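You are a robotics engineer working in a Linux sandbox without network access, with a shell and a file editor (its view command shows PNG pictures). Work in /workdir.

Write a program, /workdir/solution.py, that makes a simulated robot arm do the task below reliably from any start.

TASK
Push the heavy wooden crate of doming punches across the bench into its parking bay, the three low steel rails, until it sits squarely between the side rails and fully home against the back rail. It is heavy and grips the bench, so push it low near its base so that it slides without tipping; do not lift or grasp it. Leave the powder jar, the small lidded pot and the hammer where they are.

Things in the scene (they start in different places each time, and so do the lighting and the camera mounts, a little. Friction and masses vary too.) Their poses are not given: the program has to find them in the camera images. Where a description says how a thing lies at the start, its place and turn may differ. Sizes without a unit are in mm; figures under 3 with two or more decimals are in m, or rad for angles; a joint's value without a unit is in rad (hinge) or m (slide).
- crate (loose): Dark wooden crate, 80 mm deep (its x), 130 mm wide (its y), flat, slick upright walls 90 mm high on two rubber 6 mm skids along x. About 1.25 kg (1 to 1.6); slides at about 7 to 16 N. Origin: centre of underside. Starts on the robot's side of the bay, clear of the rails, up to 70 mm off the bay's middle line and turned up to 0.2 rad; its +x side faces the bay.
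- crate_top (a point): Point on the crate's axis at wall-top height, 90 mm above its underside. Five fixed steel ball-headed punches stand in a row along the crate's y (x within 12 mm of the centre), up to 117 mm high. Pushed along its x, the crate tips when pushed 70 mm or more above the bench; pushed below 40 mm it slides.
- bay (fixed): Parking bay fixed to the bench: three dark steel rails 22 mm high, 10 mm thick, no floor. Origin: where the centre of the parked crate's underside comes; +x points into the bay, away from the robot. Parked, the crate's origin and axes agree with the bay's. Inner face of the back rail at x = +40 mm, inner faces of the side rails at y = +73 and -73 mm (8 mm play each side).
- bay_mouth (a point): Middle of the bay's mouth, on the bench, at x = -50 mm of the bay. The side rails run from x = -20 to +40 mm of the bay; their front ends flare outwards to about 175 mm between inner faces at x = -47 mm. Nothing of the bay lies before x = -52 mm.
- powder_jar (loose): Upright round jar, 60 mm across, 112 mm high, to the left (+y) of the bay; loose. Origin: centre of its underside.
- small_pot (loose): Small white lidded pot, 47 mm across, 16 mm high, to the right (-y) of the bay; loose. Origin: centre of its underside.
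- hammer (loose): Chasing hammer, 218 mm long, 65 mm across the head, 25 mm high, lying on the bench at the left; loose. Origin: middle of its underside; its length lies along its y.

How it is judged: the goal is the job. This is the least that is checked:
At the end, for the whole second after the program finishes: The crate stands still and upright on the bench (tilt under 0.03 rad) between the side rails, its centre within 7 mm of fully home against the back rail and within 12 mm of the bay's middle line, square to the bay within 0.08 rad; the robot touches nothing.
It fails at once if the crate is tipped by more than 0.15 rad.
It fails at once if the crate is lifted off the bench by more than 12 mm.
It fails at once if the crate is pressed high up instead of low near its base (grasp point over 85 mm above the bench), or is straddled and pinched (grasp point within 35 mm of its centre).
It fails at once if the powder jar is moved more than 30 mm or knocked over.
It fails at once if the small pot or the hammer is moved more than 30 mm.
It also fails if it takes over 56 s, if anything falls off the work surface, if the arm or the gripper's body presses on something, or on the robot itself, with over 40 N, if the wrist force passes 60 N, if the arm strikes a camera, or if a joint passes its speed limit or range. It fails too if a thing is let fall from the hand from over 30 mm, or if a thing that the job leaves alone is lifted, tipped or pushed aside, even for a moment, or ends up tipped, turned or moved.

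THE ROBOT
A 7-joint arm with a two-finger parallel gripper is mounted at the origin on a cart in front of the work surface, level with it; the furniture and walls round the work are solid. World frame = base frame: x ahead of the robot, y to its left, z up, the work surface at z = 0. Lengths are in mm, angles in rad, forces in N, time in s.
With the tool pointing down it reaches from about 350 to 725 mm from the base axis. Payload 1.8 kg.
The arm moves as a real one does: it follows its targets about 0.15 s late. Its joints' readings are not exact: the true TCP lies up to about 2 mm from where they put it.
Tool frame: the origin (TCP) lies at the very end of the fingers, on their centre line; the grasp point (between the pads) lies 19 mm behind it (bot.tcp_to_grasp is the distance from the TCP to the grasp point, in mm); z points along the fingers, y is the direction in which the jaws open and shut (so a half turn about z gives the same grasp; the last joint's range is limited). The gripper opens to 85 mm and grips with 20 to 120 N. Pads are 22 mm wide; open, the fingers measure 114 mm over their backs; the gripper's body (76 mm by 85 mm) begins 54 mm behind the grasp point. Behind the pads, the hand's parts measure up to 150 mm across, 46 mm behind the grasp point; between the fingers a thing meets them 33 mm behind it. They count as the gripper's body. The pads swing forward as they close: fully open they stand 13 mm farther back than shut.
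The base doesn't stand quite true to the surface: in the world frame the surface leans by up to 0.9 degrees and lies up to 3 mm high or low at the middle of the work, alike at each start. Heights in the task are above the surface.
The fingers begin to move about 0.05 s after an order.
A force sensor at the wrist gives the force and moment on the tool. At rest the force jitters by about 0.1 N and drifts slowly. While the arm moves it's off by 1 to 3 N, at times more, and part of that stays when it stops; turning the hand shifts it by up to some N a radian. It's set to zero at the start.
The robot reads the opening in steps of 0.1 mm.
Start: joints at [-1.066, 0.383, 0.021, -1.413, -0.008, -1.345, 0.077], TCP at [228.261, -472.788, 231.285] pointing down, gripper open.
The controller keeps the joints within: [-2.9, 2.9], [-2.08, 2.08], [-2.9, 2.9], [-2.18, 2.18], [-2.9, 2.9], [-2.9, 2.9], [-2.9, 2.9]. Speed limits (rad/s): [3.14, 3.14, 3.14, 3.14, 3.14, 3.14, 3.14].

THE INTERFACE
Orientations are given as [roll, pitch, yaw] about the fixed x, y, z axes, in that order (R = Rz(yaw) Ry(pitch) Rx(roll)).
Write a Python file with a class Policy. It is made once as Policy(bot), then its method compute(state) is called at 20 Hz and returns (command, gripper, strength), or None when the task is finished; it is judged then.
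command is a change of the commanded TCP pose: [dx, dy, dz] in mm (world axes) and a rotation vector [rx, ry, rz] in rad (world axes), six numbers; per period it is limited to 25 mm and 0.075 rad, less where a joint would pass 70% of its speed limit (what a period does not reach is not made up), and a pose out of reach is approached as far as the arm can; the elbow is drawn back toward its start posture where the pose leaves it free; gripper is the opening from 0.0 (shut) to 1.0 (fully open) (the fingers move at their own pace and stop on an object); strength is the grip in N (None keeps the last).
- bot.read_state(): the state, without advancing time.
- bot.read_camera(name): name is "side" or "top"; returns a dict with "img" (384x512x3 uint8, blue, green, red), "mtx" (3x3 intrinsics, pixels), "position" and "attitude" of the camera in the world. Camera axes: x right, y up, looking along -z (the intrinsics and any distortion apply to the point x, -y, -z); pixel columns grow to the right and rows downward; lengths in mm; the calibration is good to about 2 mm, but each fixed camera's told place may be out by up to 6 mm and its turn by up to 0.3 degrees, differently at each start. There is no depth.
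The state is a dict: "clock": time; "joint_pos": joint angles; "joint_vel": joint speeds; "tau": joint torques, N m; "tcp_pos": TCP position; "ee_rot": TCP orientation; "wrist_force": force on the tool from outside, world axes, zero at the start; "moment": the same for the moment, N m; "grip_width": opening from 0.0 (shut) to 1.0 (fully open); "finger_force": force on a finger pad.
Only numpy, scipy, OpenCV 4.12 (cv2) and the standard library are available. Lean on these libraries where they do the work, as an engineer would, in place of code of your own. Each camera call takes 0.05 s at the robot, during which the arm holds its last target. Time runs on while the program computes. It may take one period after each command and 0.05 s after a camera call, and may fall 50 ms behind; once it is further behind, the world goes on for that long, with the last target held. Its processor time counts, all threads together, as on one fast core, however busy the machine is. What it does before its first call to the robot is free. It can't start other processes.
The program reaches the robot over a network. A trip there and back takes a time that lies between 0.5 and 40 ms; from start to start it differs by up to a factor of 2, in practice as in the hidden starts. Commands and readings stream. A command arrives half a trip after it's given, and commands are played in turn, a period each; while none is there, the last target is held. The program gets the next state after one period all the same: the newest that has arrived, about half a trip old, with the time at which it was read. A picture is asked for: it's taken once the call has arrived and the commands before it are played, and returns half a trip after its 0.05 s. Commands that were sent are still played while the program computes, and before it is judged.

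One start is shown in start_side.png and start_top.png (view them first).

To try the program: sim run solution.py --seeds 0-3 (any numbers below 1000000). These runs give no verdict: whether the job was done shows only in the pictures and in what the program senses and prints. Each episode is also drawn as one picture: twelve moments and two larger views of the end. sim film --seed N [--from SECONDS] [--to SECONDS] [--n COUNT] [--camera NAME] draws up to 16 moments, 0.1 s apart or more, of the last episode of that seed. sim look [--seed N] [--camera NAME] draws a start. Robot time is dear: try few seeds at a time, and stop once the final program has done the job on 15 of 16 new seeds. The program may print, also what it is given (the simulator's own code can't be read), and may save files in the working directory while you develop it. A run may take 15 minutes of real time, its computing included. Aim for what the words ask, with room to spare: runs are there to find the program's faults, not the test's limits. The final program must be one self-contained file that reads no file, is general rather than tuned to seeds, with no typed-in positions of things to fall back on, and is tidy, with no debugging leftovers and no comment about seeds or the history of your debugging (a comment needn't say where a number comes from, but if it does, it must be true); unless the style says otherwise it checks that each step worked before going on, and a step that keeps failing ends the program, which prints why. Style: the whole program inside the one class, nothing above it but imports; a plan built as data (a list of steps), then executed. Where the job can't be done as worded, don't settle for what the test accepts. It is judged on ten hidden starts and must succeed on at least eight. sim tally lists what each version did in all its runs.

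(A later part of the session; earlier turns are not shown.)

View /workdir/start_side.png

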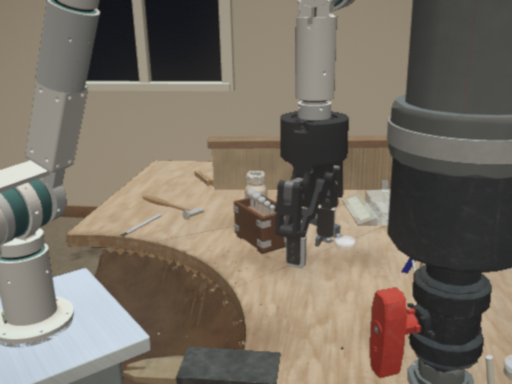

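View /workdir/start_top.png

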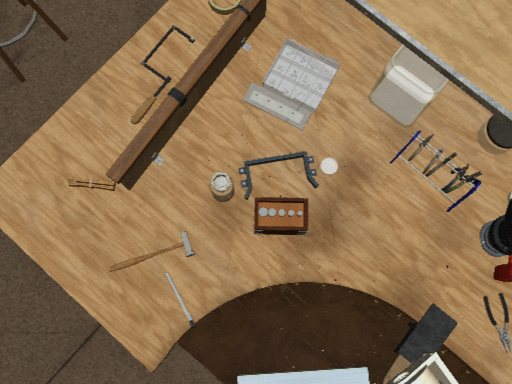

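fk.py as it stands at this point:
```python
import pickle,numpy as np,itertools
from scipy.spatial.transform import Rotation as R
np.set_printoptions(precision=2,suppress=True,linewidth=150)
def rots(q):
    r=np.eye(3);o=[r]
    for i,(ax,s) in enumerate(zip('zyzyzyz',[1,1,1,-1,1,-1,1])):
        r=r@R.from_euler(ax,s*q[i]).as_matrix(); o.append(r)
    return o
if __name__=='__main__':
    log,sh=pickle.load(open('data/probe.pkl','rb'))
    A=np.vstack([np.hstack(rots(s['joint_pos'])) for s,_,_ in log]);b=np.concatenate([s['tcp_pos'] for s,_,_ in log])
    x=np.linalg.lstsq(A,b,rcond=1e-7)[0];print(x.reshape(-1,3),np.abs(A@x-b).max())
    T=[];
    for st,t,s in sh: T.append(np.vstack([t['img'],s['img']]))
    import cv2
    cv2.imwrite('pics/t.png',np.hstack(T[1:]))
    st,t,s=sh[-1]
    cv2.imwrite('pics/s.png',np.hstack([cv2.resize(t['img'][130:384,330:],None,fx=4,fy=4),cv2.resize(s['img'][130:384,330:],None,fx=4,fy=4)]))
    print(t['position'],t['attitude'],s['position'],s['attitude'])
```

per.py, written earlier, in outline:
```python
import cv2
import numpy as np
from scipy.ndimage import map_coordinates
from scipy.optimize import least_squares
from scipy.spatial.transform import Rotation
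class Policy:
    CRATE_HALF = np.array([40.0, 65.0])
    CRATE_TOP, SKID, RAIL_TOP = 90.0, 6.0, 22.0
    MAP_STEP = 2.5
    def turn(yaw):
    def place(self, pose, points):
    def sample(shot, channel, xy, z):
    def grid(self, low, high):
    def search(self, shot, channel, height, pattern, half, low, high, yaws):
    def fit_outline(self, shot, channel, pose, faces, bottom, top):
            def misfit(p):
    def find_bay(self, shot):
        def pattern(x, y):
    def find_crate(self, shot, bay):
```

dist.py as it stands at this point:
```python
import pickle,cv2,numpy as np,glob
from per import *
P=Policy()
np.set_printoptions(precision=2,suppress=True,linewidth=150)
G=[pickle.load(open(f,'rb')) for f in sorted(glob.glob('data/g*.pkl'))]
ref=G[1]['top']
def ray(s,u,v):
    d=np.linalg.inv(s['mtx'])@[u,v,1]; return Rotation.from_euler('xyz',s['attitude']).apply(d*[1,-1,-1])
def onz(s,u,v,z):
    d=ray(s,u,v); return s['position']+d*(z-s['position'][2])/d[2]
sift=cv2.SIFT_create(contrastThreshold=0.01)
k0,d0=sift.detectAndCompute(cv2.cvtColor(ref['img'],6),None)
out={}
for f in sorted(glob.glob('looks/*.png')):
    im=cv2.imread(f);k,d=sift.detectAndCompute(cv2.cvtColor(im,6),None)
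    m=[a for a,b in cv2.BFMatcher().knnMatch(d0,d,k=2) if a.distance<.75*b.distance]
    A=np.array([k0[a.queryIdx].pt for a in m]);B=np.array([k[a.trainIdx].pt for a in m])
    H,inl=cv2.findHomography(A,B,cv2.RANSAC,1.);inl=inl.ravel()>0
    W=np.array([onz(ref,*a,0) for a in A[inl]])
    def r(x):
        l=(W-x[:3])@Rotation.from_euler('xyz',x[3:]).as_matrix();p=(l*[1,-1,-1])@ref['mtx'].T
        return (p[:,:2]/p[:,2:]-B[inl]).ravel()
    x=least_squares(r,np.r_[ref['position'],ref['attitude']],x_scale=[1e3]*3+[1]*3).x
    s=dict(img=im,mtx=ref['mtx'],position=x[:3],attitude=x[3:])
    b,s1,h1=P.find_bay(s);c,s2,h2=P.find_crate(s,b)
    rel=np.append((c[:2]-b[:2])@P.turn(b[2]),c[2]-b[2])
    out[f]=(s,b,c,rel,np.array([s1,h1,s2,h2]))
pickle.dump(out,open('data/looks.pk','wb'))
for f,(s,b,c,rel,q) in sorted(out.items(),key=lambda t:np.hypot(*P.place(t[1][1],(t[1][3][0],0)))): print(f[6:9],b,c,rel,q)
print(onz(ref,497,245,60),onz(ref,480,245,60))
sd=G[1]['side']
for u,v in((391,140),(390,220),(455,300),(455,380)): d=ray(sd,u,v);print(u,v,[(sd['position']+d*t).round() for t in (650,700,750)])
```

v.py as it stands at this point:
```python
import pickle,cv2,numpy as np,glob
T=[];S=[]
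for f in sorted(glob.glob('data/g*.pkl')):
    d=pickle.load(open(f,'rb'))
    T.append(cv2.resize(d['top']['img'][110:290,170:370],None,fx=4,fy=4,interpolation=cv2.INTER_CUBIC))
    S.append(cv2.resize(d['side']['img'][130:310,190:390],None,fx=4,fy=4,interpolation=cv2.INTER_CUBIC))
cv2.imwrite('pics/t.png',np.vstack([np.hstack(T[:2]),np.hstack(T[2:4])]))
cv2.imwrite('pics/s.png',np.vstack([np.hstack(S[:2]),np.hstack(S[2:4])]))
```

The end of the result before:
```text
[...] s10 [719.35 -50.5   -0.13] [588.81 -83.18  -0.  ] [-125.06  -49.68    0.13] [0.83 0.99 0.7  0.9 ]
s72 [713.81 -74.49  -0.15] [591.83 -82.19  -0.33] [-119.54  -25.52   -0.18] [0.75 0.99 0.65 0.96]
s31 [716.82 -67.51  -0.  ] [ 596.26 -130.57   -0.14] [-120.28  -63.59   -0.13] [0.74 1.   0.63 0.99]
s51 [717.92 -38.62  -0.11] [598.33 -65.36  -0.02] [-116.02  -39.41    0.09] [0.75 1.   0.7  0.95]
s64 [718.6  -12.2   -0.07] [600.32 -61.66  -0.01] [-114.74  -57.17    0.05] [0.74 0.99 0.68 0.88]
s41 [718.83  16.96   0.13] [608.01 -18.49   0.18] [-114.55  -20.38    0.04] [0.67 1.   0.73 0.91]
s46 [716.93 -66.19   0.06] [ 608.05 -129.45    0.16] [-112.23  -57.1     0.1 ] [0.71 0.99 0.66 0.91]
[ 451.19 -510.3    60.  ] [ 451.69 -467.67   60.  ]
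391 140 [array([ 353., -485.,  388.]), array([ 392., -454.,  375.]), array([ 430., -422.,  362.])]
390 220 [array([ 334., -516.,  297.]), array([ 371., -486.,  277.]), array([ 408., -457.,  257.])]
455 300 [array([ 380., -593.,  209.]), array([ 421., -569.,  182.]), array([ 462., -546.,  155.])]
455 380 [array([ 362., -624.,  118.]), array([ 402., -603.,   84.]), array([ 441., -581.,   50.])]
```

```bash
cd /workdir; cat > reach.py <<'E'
import numpy as np,pickle
from fk import *
from scipy.optimize import minimize
log,sh=pickle.load(open('data/probe.pkl','rb'))
A=np.vstack([np.hstack(rots(s['joint_pos'])) for s,_,_ in log]);b=np.concatenate([s['tcp_pos'] for s,_,_ in log])
X=np.linalg.lstsq(A,b,rcond=1e-7)[0]
def fk(q):
    r=rots(q);return np.hstack(r)@X,R.from_matrix(r[-1])*R.from_euler('z',np.pi)
def ori(yaw,tilt,lean=0): return R.from_euler('z',yaw)*R.from_euler('x',lean)*R.from_euler('y',-tilt)*R.from_euler('x',np.pi)
from scipy.optimize import least_squares
def minx(y,z,o,q3,q4=-2.17):
    def f(v):
        q=[v[0],v[1],q3,q4,v[2],v[3],v[4]];p,r=fk(q)
        return np.r_[(p[1:]-[y,z])/300,(r*o.inv()).as_rotvec()]
    v=least_squares(f,[0,.4,0,-.5,0]).x;q=[v[0],v[1],q3,q4,*v[2:]]
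    return fk(q)[0][0],np.array(q)
if __name__=='__main__':
  for tilt in (0,.2,.3):
    for q3 in (-1.2,-.8,-.4,0,.4,.8,1.2):
        print(tilt,q3,*minx(0,28,ori(0,tilt),q3))
  for lean in (-.8,-.6,-.4,.4,.6,.8):
    for y in (-100,0,100): print('lean',lean,y,*minx(y,22,ori(0,.26,lean),0))
E
python3 reach.py
```

```text
0 -1.2 287.23805820105883 [ 0.94  0.8  -1.2  -2.17  1.   -0.92 -0.88]
0 -0.8 308.3166344077715 [ 0.75  0.5  -0.8  -2.17  0.58 -0.69 -0.44]
0 -0.4 335.5932110614854 [ 0.44  0.38 -0.4  -2.17  0.24 -0.64 -0.13]
0 0 364.3654828508701 [ 0.1   0.33  0.   -2.17  0.   -0.64  0.1 ]
0 0.4 392.58127544801323 [-0.24  0.33  0.4  -2.17 -0.2  -0.67  0.31]
0 0.8 418.198736935867 [-0.55  0.38  0.8  -2.17 -0.41 -0.74  0.52]
0 1.2 439.1119555017855 [-0.83  0.52  1.2  -2.17 -0.64 -0.88  0.77]
0.2 -1.2 345.88017316370065 [ 0.93  0.8  -1.2  -2.17  1.21 -0.8  -1.03]
0.2 -0.8 365.3244909208207 [ 0.74  0.51 -0.8  -2.17  0.77 -0.51 -0.61]
0.2 -0.4 395.91366001034316 [ 0.44  0.39 -0.4  -2.17  0.33 -0.43 -0.2 ]
0.2 0 429.68035499112744 [ 0.1   0.35  0.   -2.17 -0.05 -0.42  0.14]
0.2 0.4 461.7095482340877 [-0.24  0.36  0.4  -2.17 -0.37 -0.47  0.44]
0.2 0.8 488.7891753054471 [-0.56  0.42  0.8  -2.17 -0.65 -0.56  0.71]
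0.2 1.2 508.4744655540118 [-0.83  0.56  1.2  -2.17 -0.91 -0.75  0.95]
0.3 -1.2 376.1733612148069 [ 0.91  0.81 -1.2  -2.17  1.36 -0.77 -1.15]
0.3 -0.8 392.61830593652405 [ 0.72  0.52 -0.8  -2.17  0.95 -0.44 -0.79]
0.3 -0.4 424.43926010980874 [ 0.43  0.41 -0.4  -2.17  0.43 -0.32 -0.3 ]
0.3 0 463.8915333275277 [ 0.1   0.37  0.   -2.17 -0.1  -0.3   0.19]
0.3 0.4 499.45145435007373 [-0.24  0.39  0.4  -2.17 -0.54 -0.36  0.59]
0.3 0.8 525.9661234729833 [-0.56  0.45  0.8  -2.17 -0.86 -0.48  0.88]
0.3 1.2 543.3515653088609 [-0.83  0.61  1.2  -2.17 -1.1  -0.71  1.08]
lean -0.8 -100 483.2826149053817 [ 0.29  0.65  0.   -2.17 -1.35 -0.86  1.38]
lean -0.8 0 436.83820548132405 [ 0.58  0.65  0.   -2.17 -1.1  -0.94  1.42]
lean -0.8 100 343.7590433572226 [ 0.93  0.64  0.   -2.17 -0.8  -1.04  1.49]
lean -0.6 -100 489.38105937422745 [ 0.19  0.56  0.   -2.17 -1.27 -0.66  1.24]
lean -0.6 0 456.23280656576355 [ 0.46  0.55  0.   -2.17 -1.06 -0.76  1.3 ]
lean -0.6 100 386.83597378198044 [ 0.78  0.55  0.   -2.17 -0.84 -0.87  1.4 ]
lean -0.4 -100 487.168870068779 [ 0.08  0.48  0.   -2.17 -1.07 -0.47  0.99]
lean -0.4 0 468.15098079555196 [ 0.34  0.48  0.   -2.17 -0.95 -0.57  1.12]
lean -0.4 100 418.9455213362273 [ 0.63  0.48  0.   -2.17 -0.81 -0.68  1.26]
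lean 0.4 -100 352.18810084751465 [-0.6   0.4   0.   -2.17  0.76 -0.72 -1.16]
lean 0.4 0 404.1853862960898 [-0.28  0.39  0.   -2.17  0.87 -0.6  -0.96]
lean 0.4 100 422.03051053503685 [ 0.01  0.39  0.   -2.17  0.95 -0.48 -0.77]
lean 0.6 -100 308.2158711930846 [-0.79  0.48  0.   -2.17  0.79 -0.92 -1.34]
lean 0.6 0 383.2765627240646 [-0.45  0.47  0.   -2.17  1.   -0.8  -1.2 ]
lean 0.6 100 416.6067296626352 [-0.17  0.47  0.   -2.17  1.18 -0.68 -1.1 ]
lean 0.8 -100 251.7796019805416 [-1.    0.59  0.   -2.17  0.73 -1.09 -1.47]
lean 0.8 0 357.0620193381811 [-0.61  0.58  0.   -2.17  1.03 -0.99 -1.36]
lean 0.8 100 406.8146538973286 [-0.31  0.58  0.   -2.17  1.27 -0.88 -1.3 ]
```

```bash
cd /workdir; cat > probe2.py <<'E'
import numpy as np, pickle
from scipy.spatial.transform import Rotation as R
class Policy:
    def __init__(s,bot):
        s.bot=bot; s.g=None; s.log=[]; s.shots=[]
    def ori(s,yaw,tilt,lean=0): return R.from_euler('z',yaw)*R.from_euler('x',lean)*R.from_euler('y',-tilt)*R.from_euler('x',np.pi)
    def go(s,p,r,T,g=.7,hold=12,show=False):
        p=np.array(p,float); n=int(T*20); p0,r0=s.p,s.r; rv=(r*r0.inv()).as_rotvec()
        for i in range(1,n+hold+1):
            u=min(i/n,1); u=u*u*(3-2*u)
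            pn=p0+u*(p-p0); rn=R.from_rotvec(u*rv)*r0
            c=np.r_[pn-s.p,(rn*s.r.inv()).as_rotvec()]; s.p,s.r=pn,rn
            s.h.append((pn,rn)); pd,rd=s.h[-5]
            e=np.r_[pd-s.st['tcp_pos'],(rd*R.from_euler('xyz',s.st['ee_rot']).inv()).as_rotvec()]
            s.log.append((s.st,pn,rn.as_rotvec()))
            if (show and i%10==0) or i==n+hold: print(pn.round(),e[:3].round(1),e[3:].round(3),s.st['joint_pos'].round(2),s.st['wrist_force'].round(1))
            yield c+.12*e,g,40
        s.shots.append((s.st,s.bot.read_camera('top'),s.bot.read_camera('side')))
    def run(s):
        for i in range(6): yield np.zeros(6),1,40
        s.p=s.st['tcp_pos'].copy(); s.r=R.from_euler('xyz',s.st['ee_rot']); s.h=[(s.p,s.r)]*5
        yield from s.go((500,0,200),s.ori(0,.28),2.5)
        yield from s.go((490,0,40),s.ori(0,.28),1.5)
        yield from s.go((380,0,40),s.ori(0,.28),3,hold=30,show=True)
        yield from s.go((490,0,40),s.ori(0,.28),2,show=True)
        yield from s.go((380,0,40),s.ori(0,.28,.5),3,g=.4,hold=30,show=True)
        pickle.dump((s.log,s.shots),open('data/probe2.pkl','wb'))
    def compute(s,st):
        s.st=st
        if s.g is None: s.g=s.run()
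        return next(s.g,None)
E
sim run probe2.py --seeds 46
```

```text
seed 46: ran (19.04 s)
  peaks (forces smoothed over 0.04 s; joint_speed as a share of its limit): {'wrist_N': 1.02, 'joint_speed': 0.2}
  printed:
    [500.   0. 200.] [-2.4  5.5  0.1] [0.003 0.004 0.009] [-0.14  0.15  0.25 -1.86 -0.09 -0.86  0.16] [ 0.1 -0.3  0.2]
    [490.   0.  40.] [2.  0.9 1.9] [ 0.    -0.002  0.002] [ 0.07  0.39  0.02 -2.08 -0.09 -0.39  0.17] [ 0.2 -0.1  0.2]
    [482.   0.  40.] [-2.2 -0.  -0.1] [ 0.     0.001 -0.   ] [ 0.09  0.4  -0.   -2.07 -0.06 -0.4   0.15] [0.6 0.  0.1]
    [461.   0.  40.] [ 0.4  0.  -0.4] [-0.     0.001 -0.   ] [ 0.12  0.37 -0.04 -2.11 -0.03 -0.38  0.12] [ 0.3 -0.3 -0.6]
    [435.   0.  40.] [ 0.1  0.  -0.1] [ 0.     0.    -0.001] [ 0.2   0.35 -0.12 -2.16  0.04 -0.36  0.06] [ 0.2 -0.3 -0.1]
    [409.   0.  40.] [-1.2 -0.3 -1.6] [-0.     0.005 -0.004] [ 0.41  0.36 -0.37 -2.17  0.3  -0.36 -0.18] [-0.6 -0.6  0. ]
    [388.   0.  40.] [ 0.1 -0.   0.2] [ 0.    -0.001 -0.001] [ 0.64  0.42 -0.64 -2.18  0.61 -0.4  -0.46] [-0.6  0.4  0.1]
    [380.   0.  40.] [ 0.2 -0.1  0.2] [-0.    -0.001  0.   ] [ 0.77  0.49 -0.83 -2.18  0.83 -0.46 -0.67] [ 0.2 -0.2  0. ]
    [380.   0.  40.] [0.9 0.4 0.9] [ 0.    -0.003  0.005] [ 0.79  0.5  -0.86 -2.18  0.87 -0.48 -0.7 ] [0.1 0.  0.1]
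    [380.   0.  40.] [0.9 0.3 0.8] [ 0.001 -0.002  0.002] [ 0.79  0.5  -0.86 -2.18  0.87 -0.48 -0.7 ] [ 0.2 -0.1 -0.3]
    [380.   0.  40.] [-0.4 -0.2 -0.5] [-0.001  0.001 -0.   ] [ 0.79  0.5  -0.86 -2.18  0.86 -0.48 -0.7 ] [-0.1  0.1 -0.3]
    [397.   0.  40.] [-1.  -0.  -0.9] [ 0.     0.003 -0.002] [ 0.78  0.51 -0.85 -2.16  0.86 -0.48 -0.7 ] [-0.2 -0.5 -0.3]
    [435.   0.  40.] [ 0.6 -0.1  0.5] [-0.    -0.001  0.001] [ 0.72  0.56 -0.83 -2.08  0.86 -0.52 -0.69] [-0.4 -1.   0.2]
    [473.   0.  40.] [0.4 0.  0.1] [ 0. -0. -0.] [ 0.67  0.62 -0.8  -1.97  0.85 -0.57 -0.66] [ 0.4  0.2 -0.3]
    [490.   0.  40.] [ 0.8 -0.2  0.7] [-0.    -0.003 -0.   ] [ 0.6   0.63 -0.73 -1.91  0.78 -0.58 -0.59] [0.4 0.2 0.2]
    [490.   0.  40.] [-2.9 -0.4 -1.8] [-0.001  0.005 -0.001] [ 0.56  0.6  -0.66 -1.9   0.7  -0.55 -0.53] [ 0.2 -0.1 -0. ]
    [490.   0.  40.] [-1.6 -0.2 -1.3] [-0.001  0.003 -0.   ] [ 0.56  0.6  -0.65 -1.91  0.69 -0.54 -0.52] [0.1 0.1 0.2]
    [482.   0.  40.] [0.7 0.1 0.2] [-0.001 -0.001  0.001] [ 0.51  0.56 -0.58 -1.93  0.63 -0.52 -0.48] [-0.2  0.2  0.3]
    [461.   0.  40.] [-0.5  0.6 -0. ] [ 0.002  0.001 -0.   ] [ 0.39  0.49 -0.48 -1.98  0.66 -0.52 -0.55] [ 0.8 -0.2  0.1]
    [435.   0.  40.] [0.7 1.9 0.3] [ 0.008 -0.002 -0.008] [ 0.22  0.43 -0.38 -2.05  0.76 -0.55 -0.72] [ 0.1 -1.3 -0.2]
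    [409.   0.  40.] [0.  1.9 0.6] [ 0.007  0.001 -0.002] [ 0.04  0.4  -0.31 -2.11  0.9  -0.63 -0.92] [ 0.5 -0.4 -0.2]
    [388.   0.  40.] [-0.4 -1.9 -1.4] [-0.004  0.002 -0.   ] [-0.08  0.4  -0.29 -2.14  1.   -0.74 -1.09] [ 0.2 -0.5  0.2]
    [380.   0.  40.] [-0.3 -1.7  0.1] [-0.008 -0.002  0.005] [-0.12  0.43 -0.32 -2.16  1.06 -0.82 -1.19] [-0.2 -0.  -0.1]
    [380.   0.  40.] [ 0.3 -0.1  0.1] [-0.003 -0.001  0.002] [-0.13  0.43 -0.33 -2.16  1.06 -0.83 -1.2 ] [ 0.  -0.1 -0.3]
    [380.   0.  40.] [ 0.6 -0.3  0.6] [ 0.    -0.002 -0.001] [-0.12  0.43 -0.33 -2.16  1.06 -0.83 -1.2 ] [-0.  -0.2 -0.4]
    [380.   0.  40.] [ 0.2 -0.2 -0.3] [ 0.001  0.001 -0.   ] [-0.12  0.43 -0.33 -2.16  1.06 -0.83 -1.2 ] [ 0.   0.1 -0.1]
seed 46 drawn, picture: /workdir/pics/film_6_46.png
1 run
```

```bash
cd /workdir; python3 -c "
import pickle,numpy as np,cv2
log,sh=pickle.load(open('data/probe2.pkl','rb'))
print(min(s['joint_pos'][3] for s,_,_ in log))
print(np.diff([s['clock'] for s,_,_ in log])[:30].round(3))
cv2.imwrite('pics/s.png',np.hstack([cv2.resize(s['img'][110:300,140:330],None,fx=4,fy=4,interpolation=cv2.INTER_CUBIC) for _,t,s in sh[1:3]]))
"
```

View /workdir/pics/film_6_46.png

View /workdir/pics/s.png

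```text
-2.1766679794490527
[0.05 0.05 0.05 0.05 0.05 0.05 0.05 0.05 0.05 0.05 0.05 0.05 0.05 0.05
 0.05 0.05 0.05 0.05 0.05 0.05 0.05 0.05 0.05 0.05 0.05 0.05 0.05 0.05
 0.05 0.05]
```

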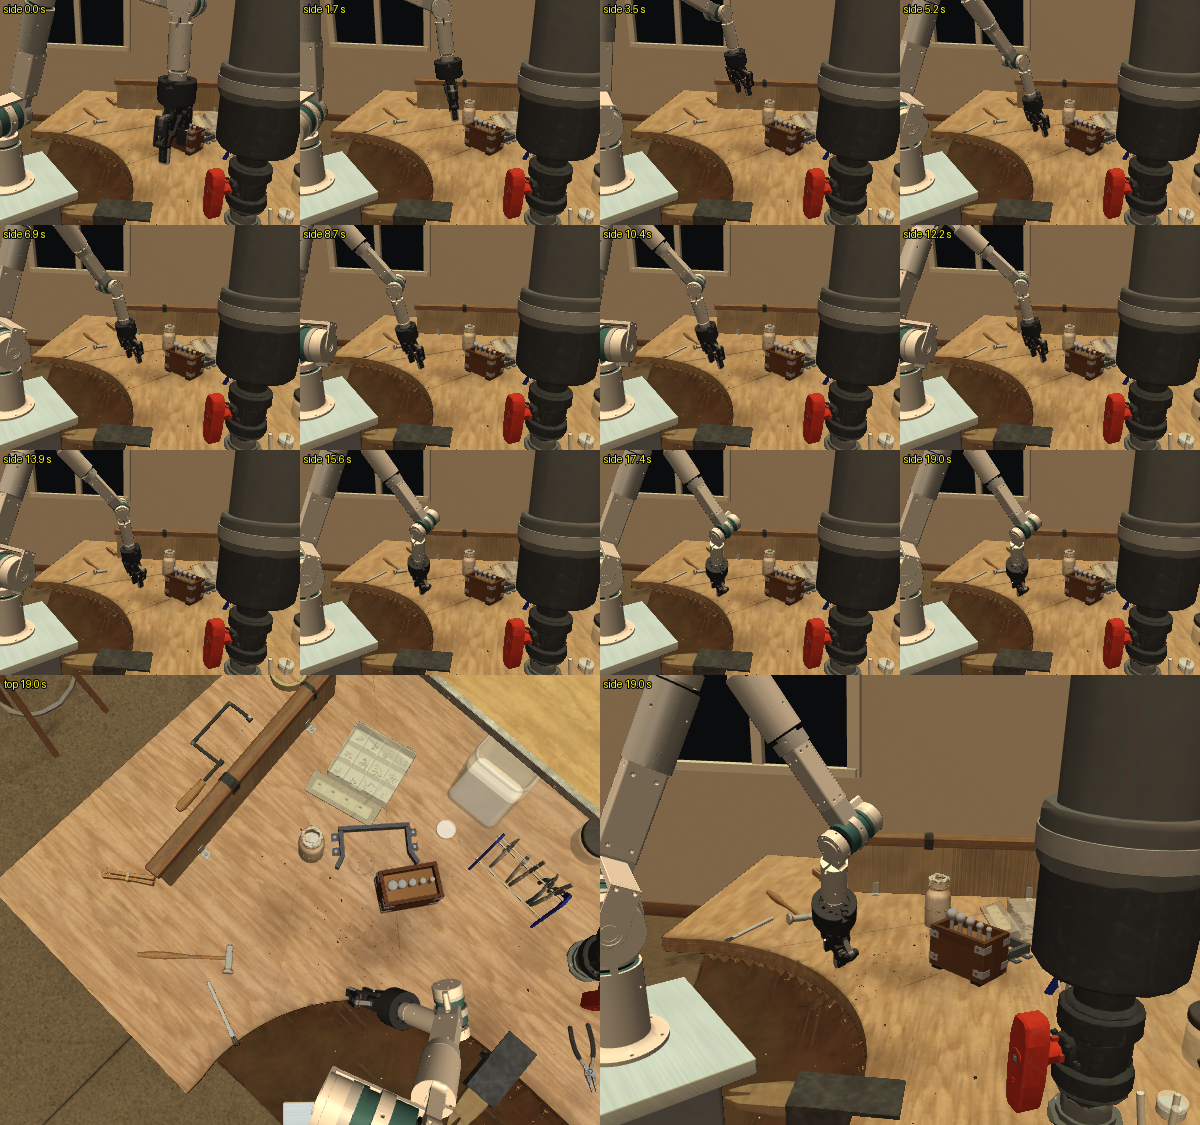

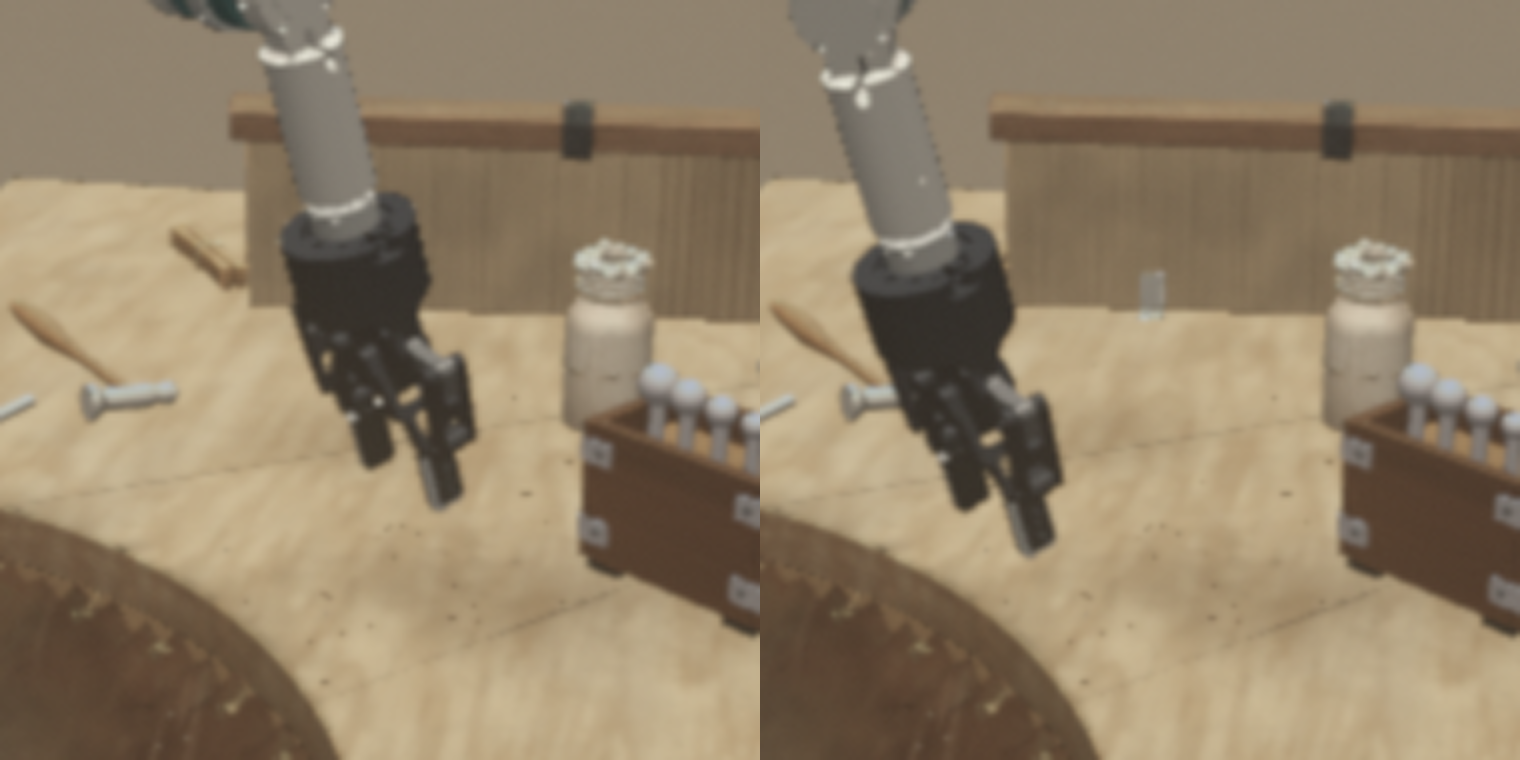

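```bash
cd /workdir; cat > ov.py <<'E'
import pickle,cv2,numpy as np
from per import *
P=Policy();D=pickle.load(open('data/looks.pk','rb'))
g=np.stack(np.meshgrid(np.arange(120,-240,-.5),np.arange(330,-250,-.5),indexing='ij'),-1)
def draw(fr,z):
    M=[]
    for f,(s,b,c,rel,q) in D.items():
        pose=fr(b,c,rel)
        if pose is None: continue
        w=P.place(pose,g);B,R=P.sample(s,0,w,z),P.sample(s,2,w,z)
        r=B/(R+1);M.append((r>np.median(r)*1.28)&(R>.45*np.median(R)))
    im=cv2.cvtColor((np.mean(M,0)**.35*255).astype(np.uint8),8)
    for x in range(-200,101,50): cv2.line(im,(0,(120-x)*2),(1200,(120-x)*2),(0,160,0));cv2.putText(im,str(x),(0,(120-x)*2),0,.5,(0,255,255))
    for y in range(-200,301,50): cv2.line(im,((330-y)*2,0),((330-y)*2,720),(0,160,0));cv2.putText(im,str(y),((330-y)*2,15),0,.5,(0,255,255))
    return im
cv2.imwrite('pics/t.png',np.vstack([draw(lambda b,c,r:b,100.),draw(lambda b,c,r:np.r_[c[:2],b[2]] if r[1]>0 else None,15.)]))
E
python3 ov.py
```

View /workdir/pics/t.png

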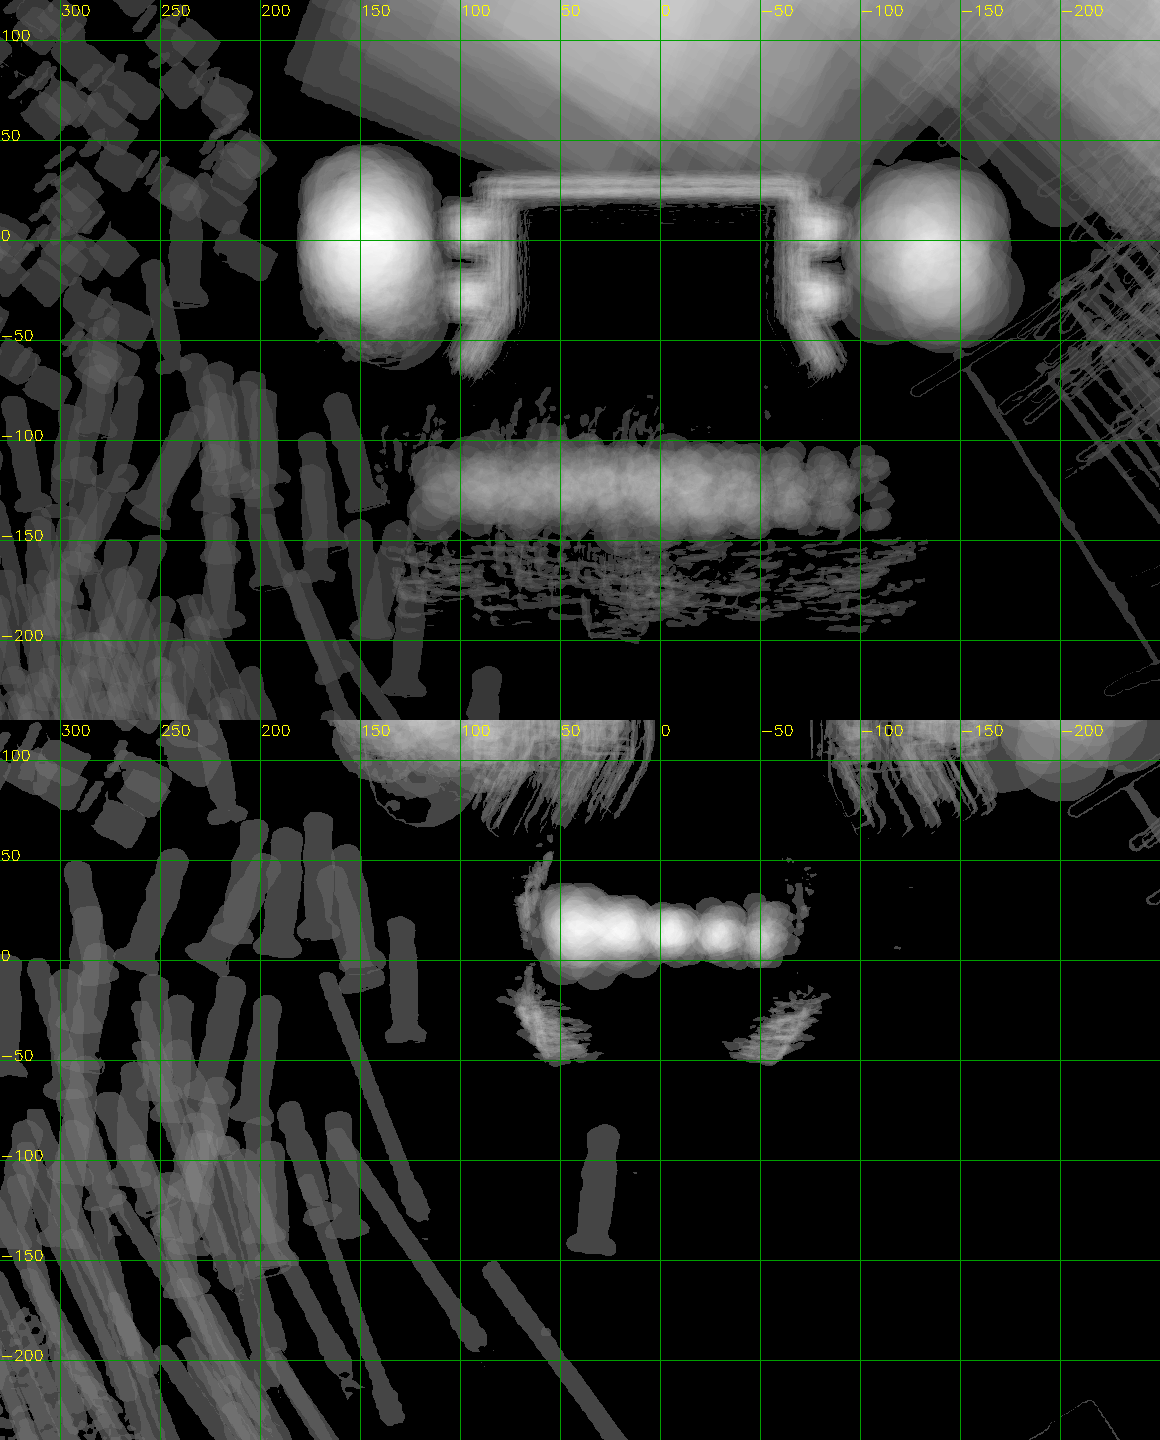

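```bash
cd /workdir; cat > pipe.py <<'E'
from reach import *
import cv2
st,t,s=sh[-1]
def proj(c,P):
    l=(np.atleast_2d(P)-c['position'])@R.from_euler('xyz',c['attitude']).as_matrix();p=(l*[1,-1,-1])@c['mtx'].T;return p[:,:2]/p[:,2:]
def wrist(q):
    r=rots(q);p,o=fk(q);w=p-o.apply([0,0,309]);ax=r[6][:,1];return w,ax
ims=[]
C=np.array([440,-520])
for c in (t,s):
    im=cv2.resize(c['img'],None,fx=2,fy=2)
    a=np.linspace(0,6.3,40)
    for z,rad in ((60,46),(150,46),(250,84),(330,88),(450,80)):
        cv2.polylines(im,[(proj(c,np.c_[C[0]+rad*np.cos(a),C[1]+rad*np.sin(a),0*a+z])*2).astype(np.int32)],False,(0,255,0))
    w,ax=wrist(st['joint_pos'])
    for k in (-40,0,40,80): cv2.circle(im,tuple((proj(c,w+k*ax)[0]*2).astype(int)),3,(255,0,0) if k>0 else (0,0,255),-1)
    ims.append(im[:,500:])
cv2.imwrite('pics/t.png',np.hstack(ims))
def ik(p,o):
    q0=np.array([-1.066, 0.383, 0.021, -1.413, -0.008, -1.345, 0.077])
    def f(q):
        a,r=fk(q);return np.r_[(a-p)/300,(r*o.inv()).as_rotvec(),.02*(q[2]),.002*(q-q0)]
    return least_squares(f,[-.5,.6,0,-1.6,0,-1,-2]).x
for p,yaw in (((440,-268),0),((460,-310),.2),((500,-270),.2),((500,-270),-.2),((600,-240),0)):
  for tilt,lean in ((.33,0),(.33,.15),(.28,.4),(.28,.55)):
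    q=ik(np.r_[p,25],ori(np.pi/2+yaw,tilt,-lean));w,ax=wrist(q)
    print(p,tilt,lean,q,w,'clear',min(np.hypot(*((w+k*ax)[:2]-C)) for k in np.linspace(-20,75,9)).round()-84-35)
E
python3 pipe.py
```

View /workdir/pics/t.png

```text
(440, -268) 0.33 0 [-0.65  0.71  0.02 -1.51  0.28 -1.14 -2.35] [ 440.   -368.13  317.33] clear 20.0
(440, -268) 0.33 0.15 [-0.7   0.66  0.02 -1.62  0.4  -1.01 -2.52] [ 396.32 -368.13  314.05] clear 34.0
(440, -268) 0.28 0.4 [-0.78  0.58  0.02 -1.8   0.68 -0.8  -2.89] [ 324.37 -353.39  298.53] clear 73.0
(440, -268) 0.28 0.55 [-0.86  0.58  0.02 -1.87  0.91 -0.77 -3.2 ] [ 284.79 -353.4   278.18] clear 67.0
(460, -310) 0.33 0 [-0.66  0.81  0.02 -1.31  0.21 -1.28 -2.5 ] [ 479.89 -408.13  317.33] clear -18.0
(460, -310) 0.33 0.15 [-0.72  0.77  0.02 -1.4   0.33 -1.17 -2.66] [ 437.08 -416.81  314.05] clear -26.0
(460, -310) 0.28 0.4 [-0.81  0.7   0.02 -1.57  0.57 -0.99 -2.97] [ 363.63 -416.67  298.53] clear 5.0
(460, -310) 0.28 0.55 [-0.88  0.7   0.02 -1.63  0.75 -0.97 -3.21] [ 324.85 -424.53  278.18] clear -3.0
(500, -270) 0.33 0 [-0.57  0.83  0.02 -1.28  0.24 -1.28 -2.42] [ 519.89 -368.13  317.33] clear 33.0
(500, -270) 0.33 0.15 [-0.62  0.77  0.02 -1.38  0.35 -1.15 -2.58] [ 477.08 -376.81  314.05] clear 13.0
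(500, -270) 0.28 0.4 [-0.71  0.7   0.02 -1.57  0.59 -0.94 -2.89] [ 403.63 -376.67  298.53] clear 26.0
(500, -270) 0.28 0.55 [-0.78  0.69  0.02 -1.64  0.79 -0.91 -3.14] [ 364.85 -384.53  278.18] clear 29.0
(500, -270) 0.33 0 [-0.61  0.76  0.02 -1.4   0.32 -1.13 -2.13] [ 480.11 -368.13  317.33] clear 22.0
(500, -270) 0.33 0.15 [-0.64  0.7   0.02 -1.53  0.43 -0.97 -2.28] [ 437.3  -359.45  314.05] clear 31.0
(500, -270) 0.28 0.4 [-0.69  0.61  0.02 -1.74  0.7  -0.69 -2.63] [ 369.71 -330.72  298.53] clear 83.0
(500, -270) 0.28 0.55 [-0.75  0.6   0.02 -1.84  0.99 -0.62 -2.99] [ 330.92 -322.86  278.18] clear 82.0
(600, -240) 0.33 0 [-0.47  0.94  0.02 -1.04  0.29 -1.32 -2.13] [ 600.   -340.13  317.33] clear 103.0
(600, -240) 0.33 0.15 [-0.51  0.86  0.02 -1.2   0.38 -1.14 -2.26] [ 556.32 -340.13  314.05] clear 77.0
(600, -240) 0.28 0.4 [-0.55  0.75  0.02 -1.46  0.6  -0.83 -2.56] [ 484.36 -325.39  298.53] clear 67.0
(600, -240) 0.28 0.55 [-0.6   0.73  0.02 -1.56  0.84 -0.73 -2.85] [ 444.79 -325.39  278.18] clear 70.0
```

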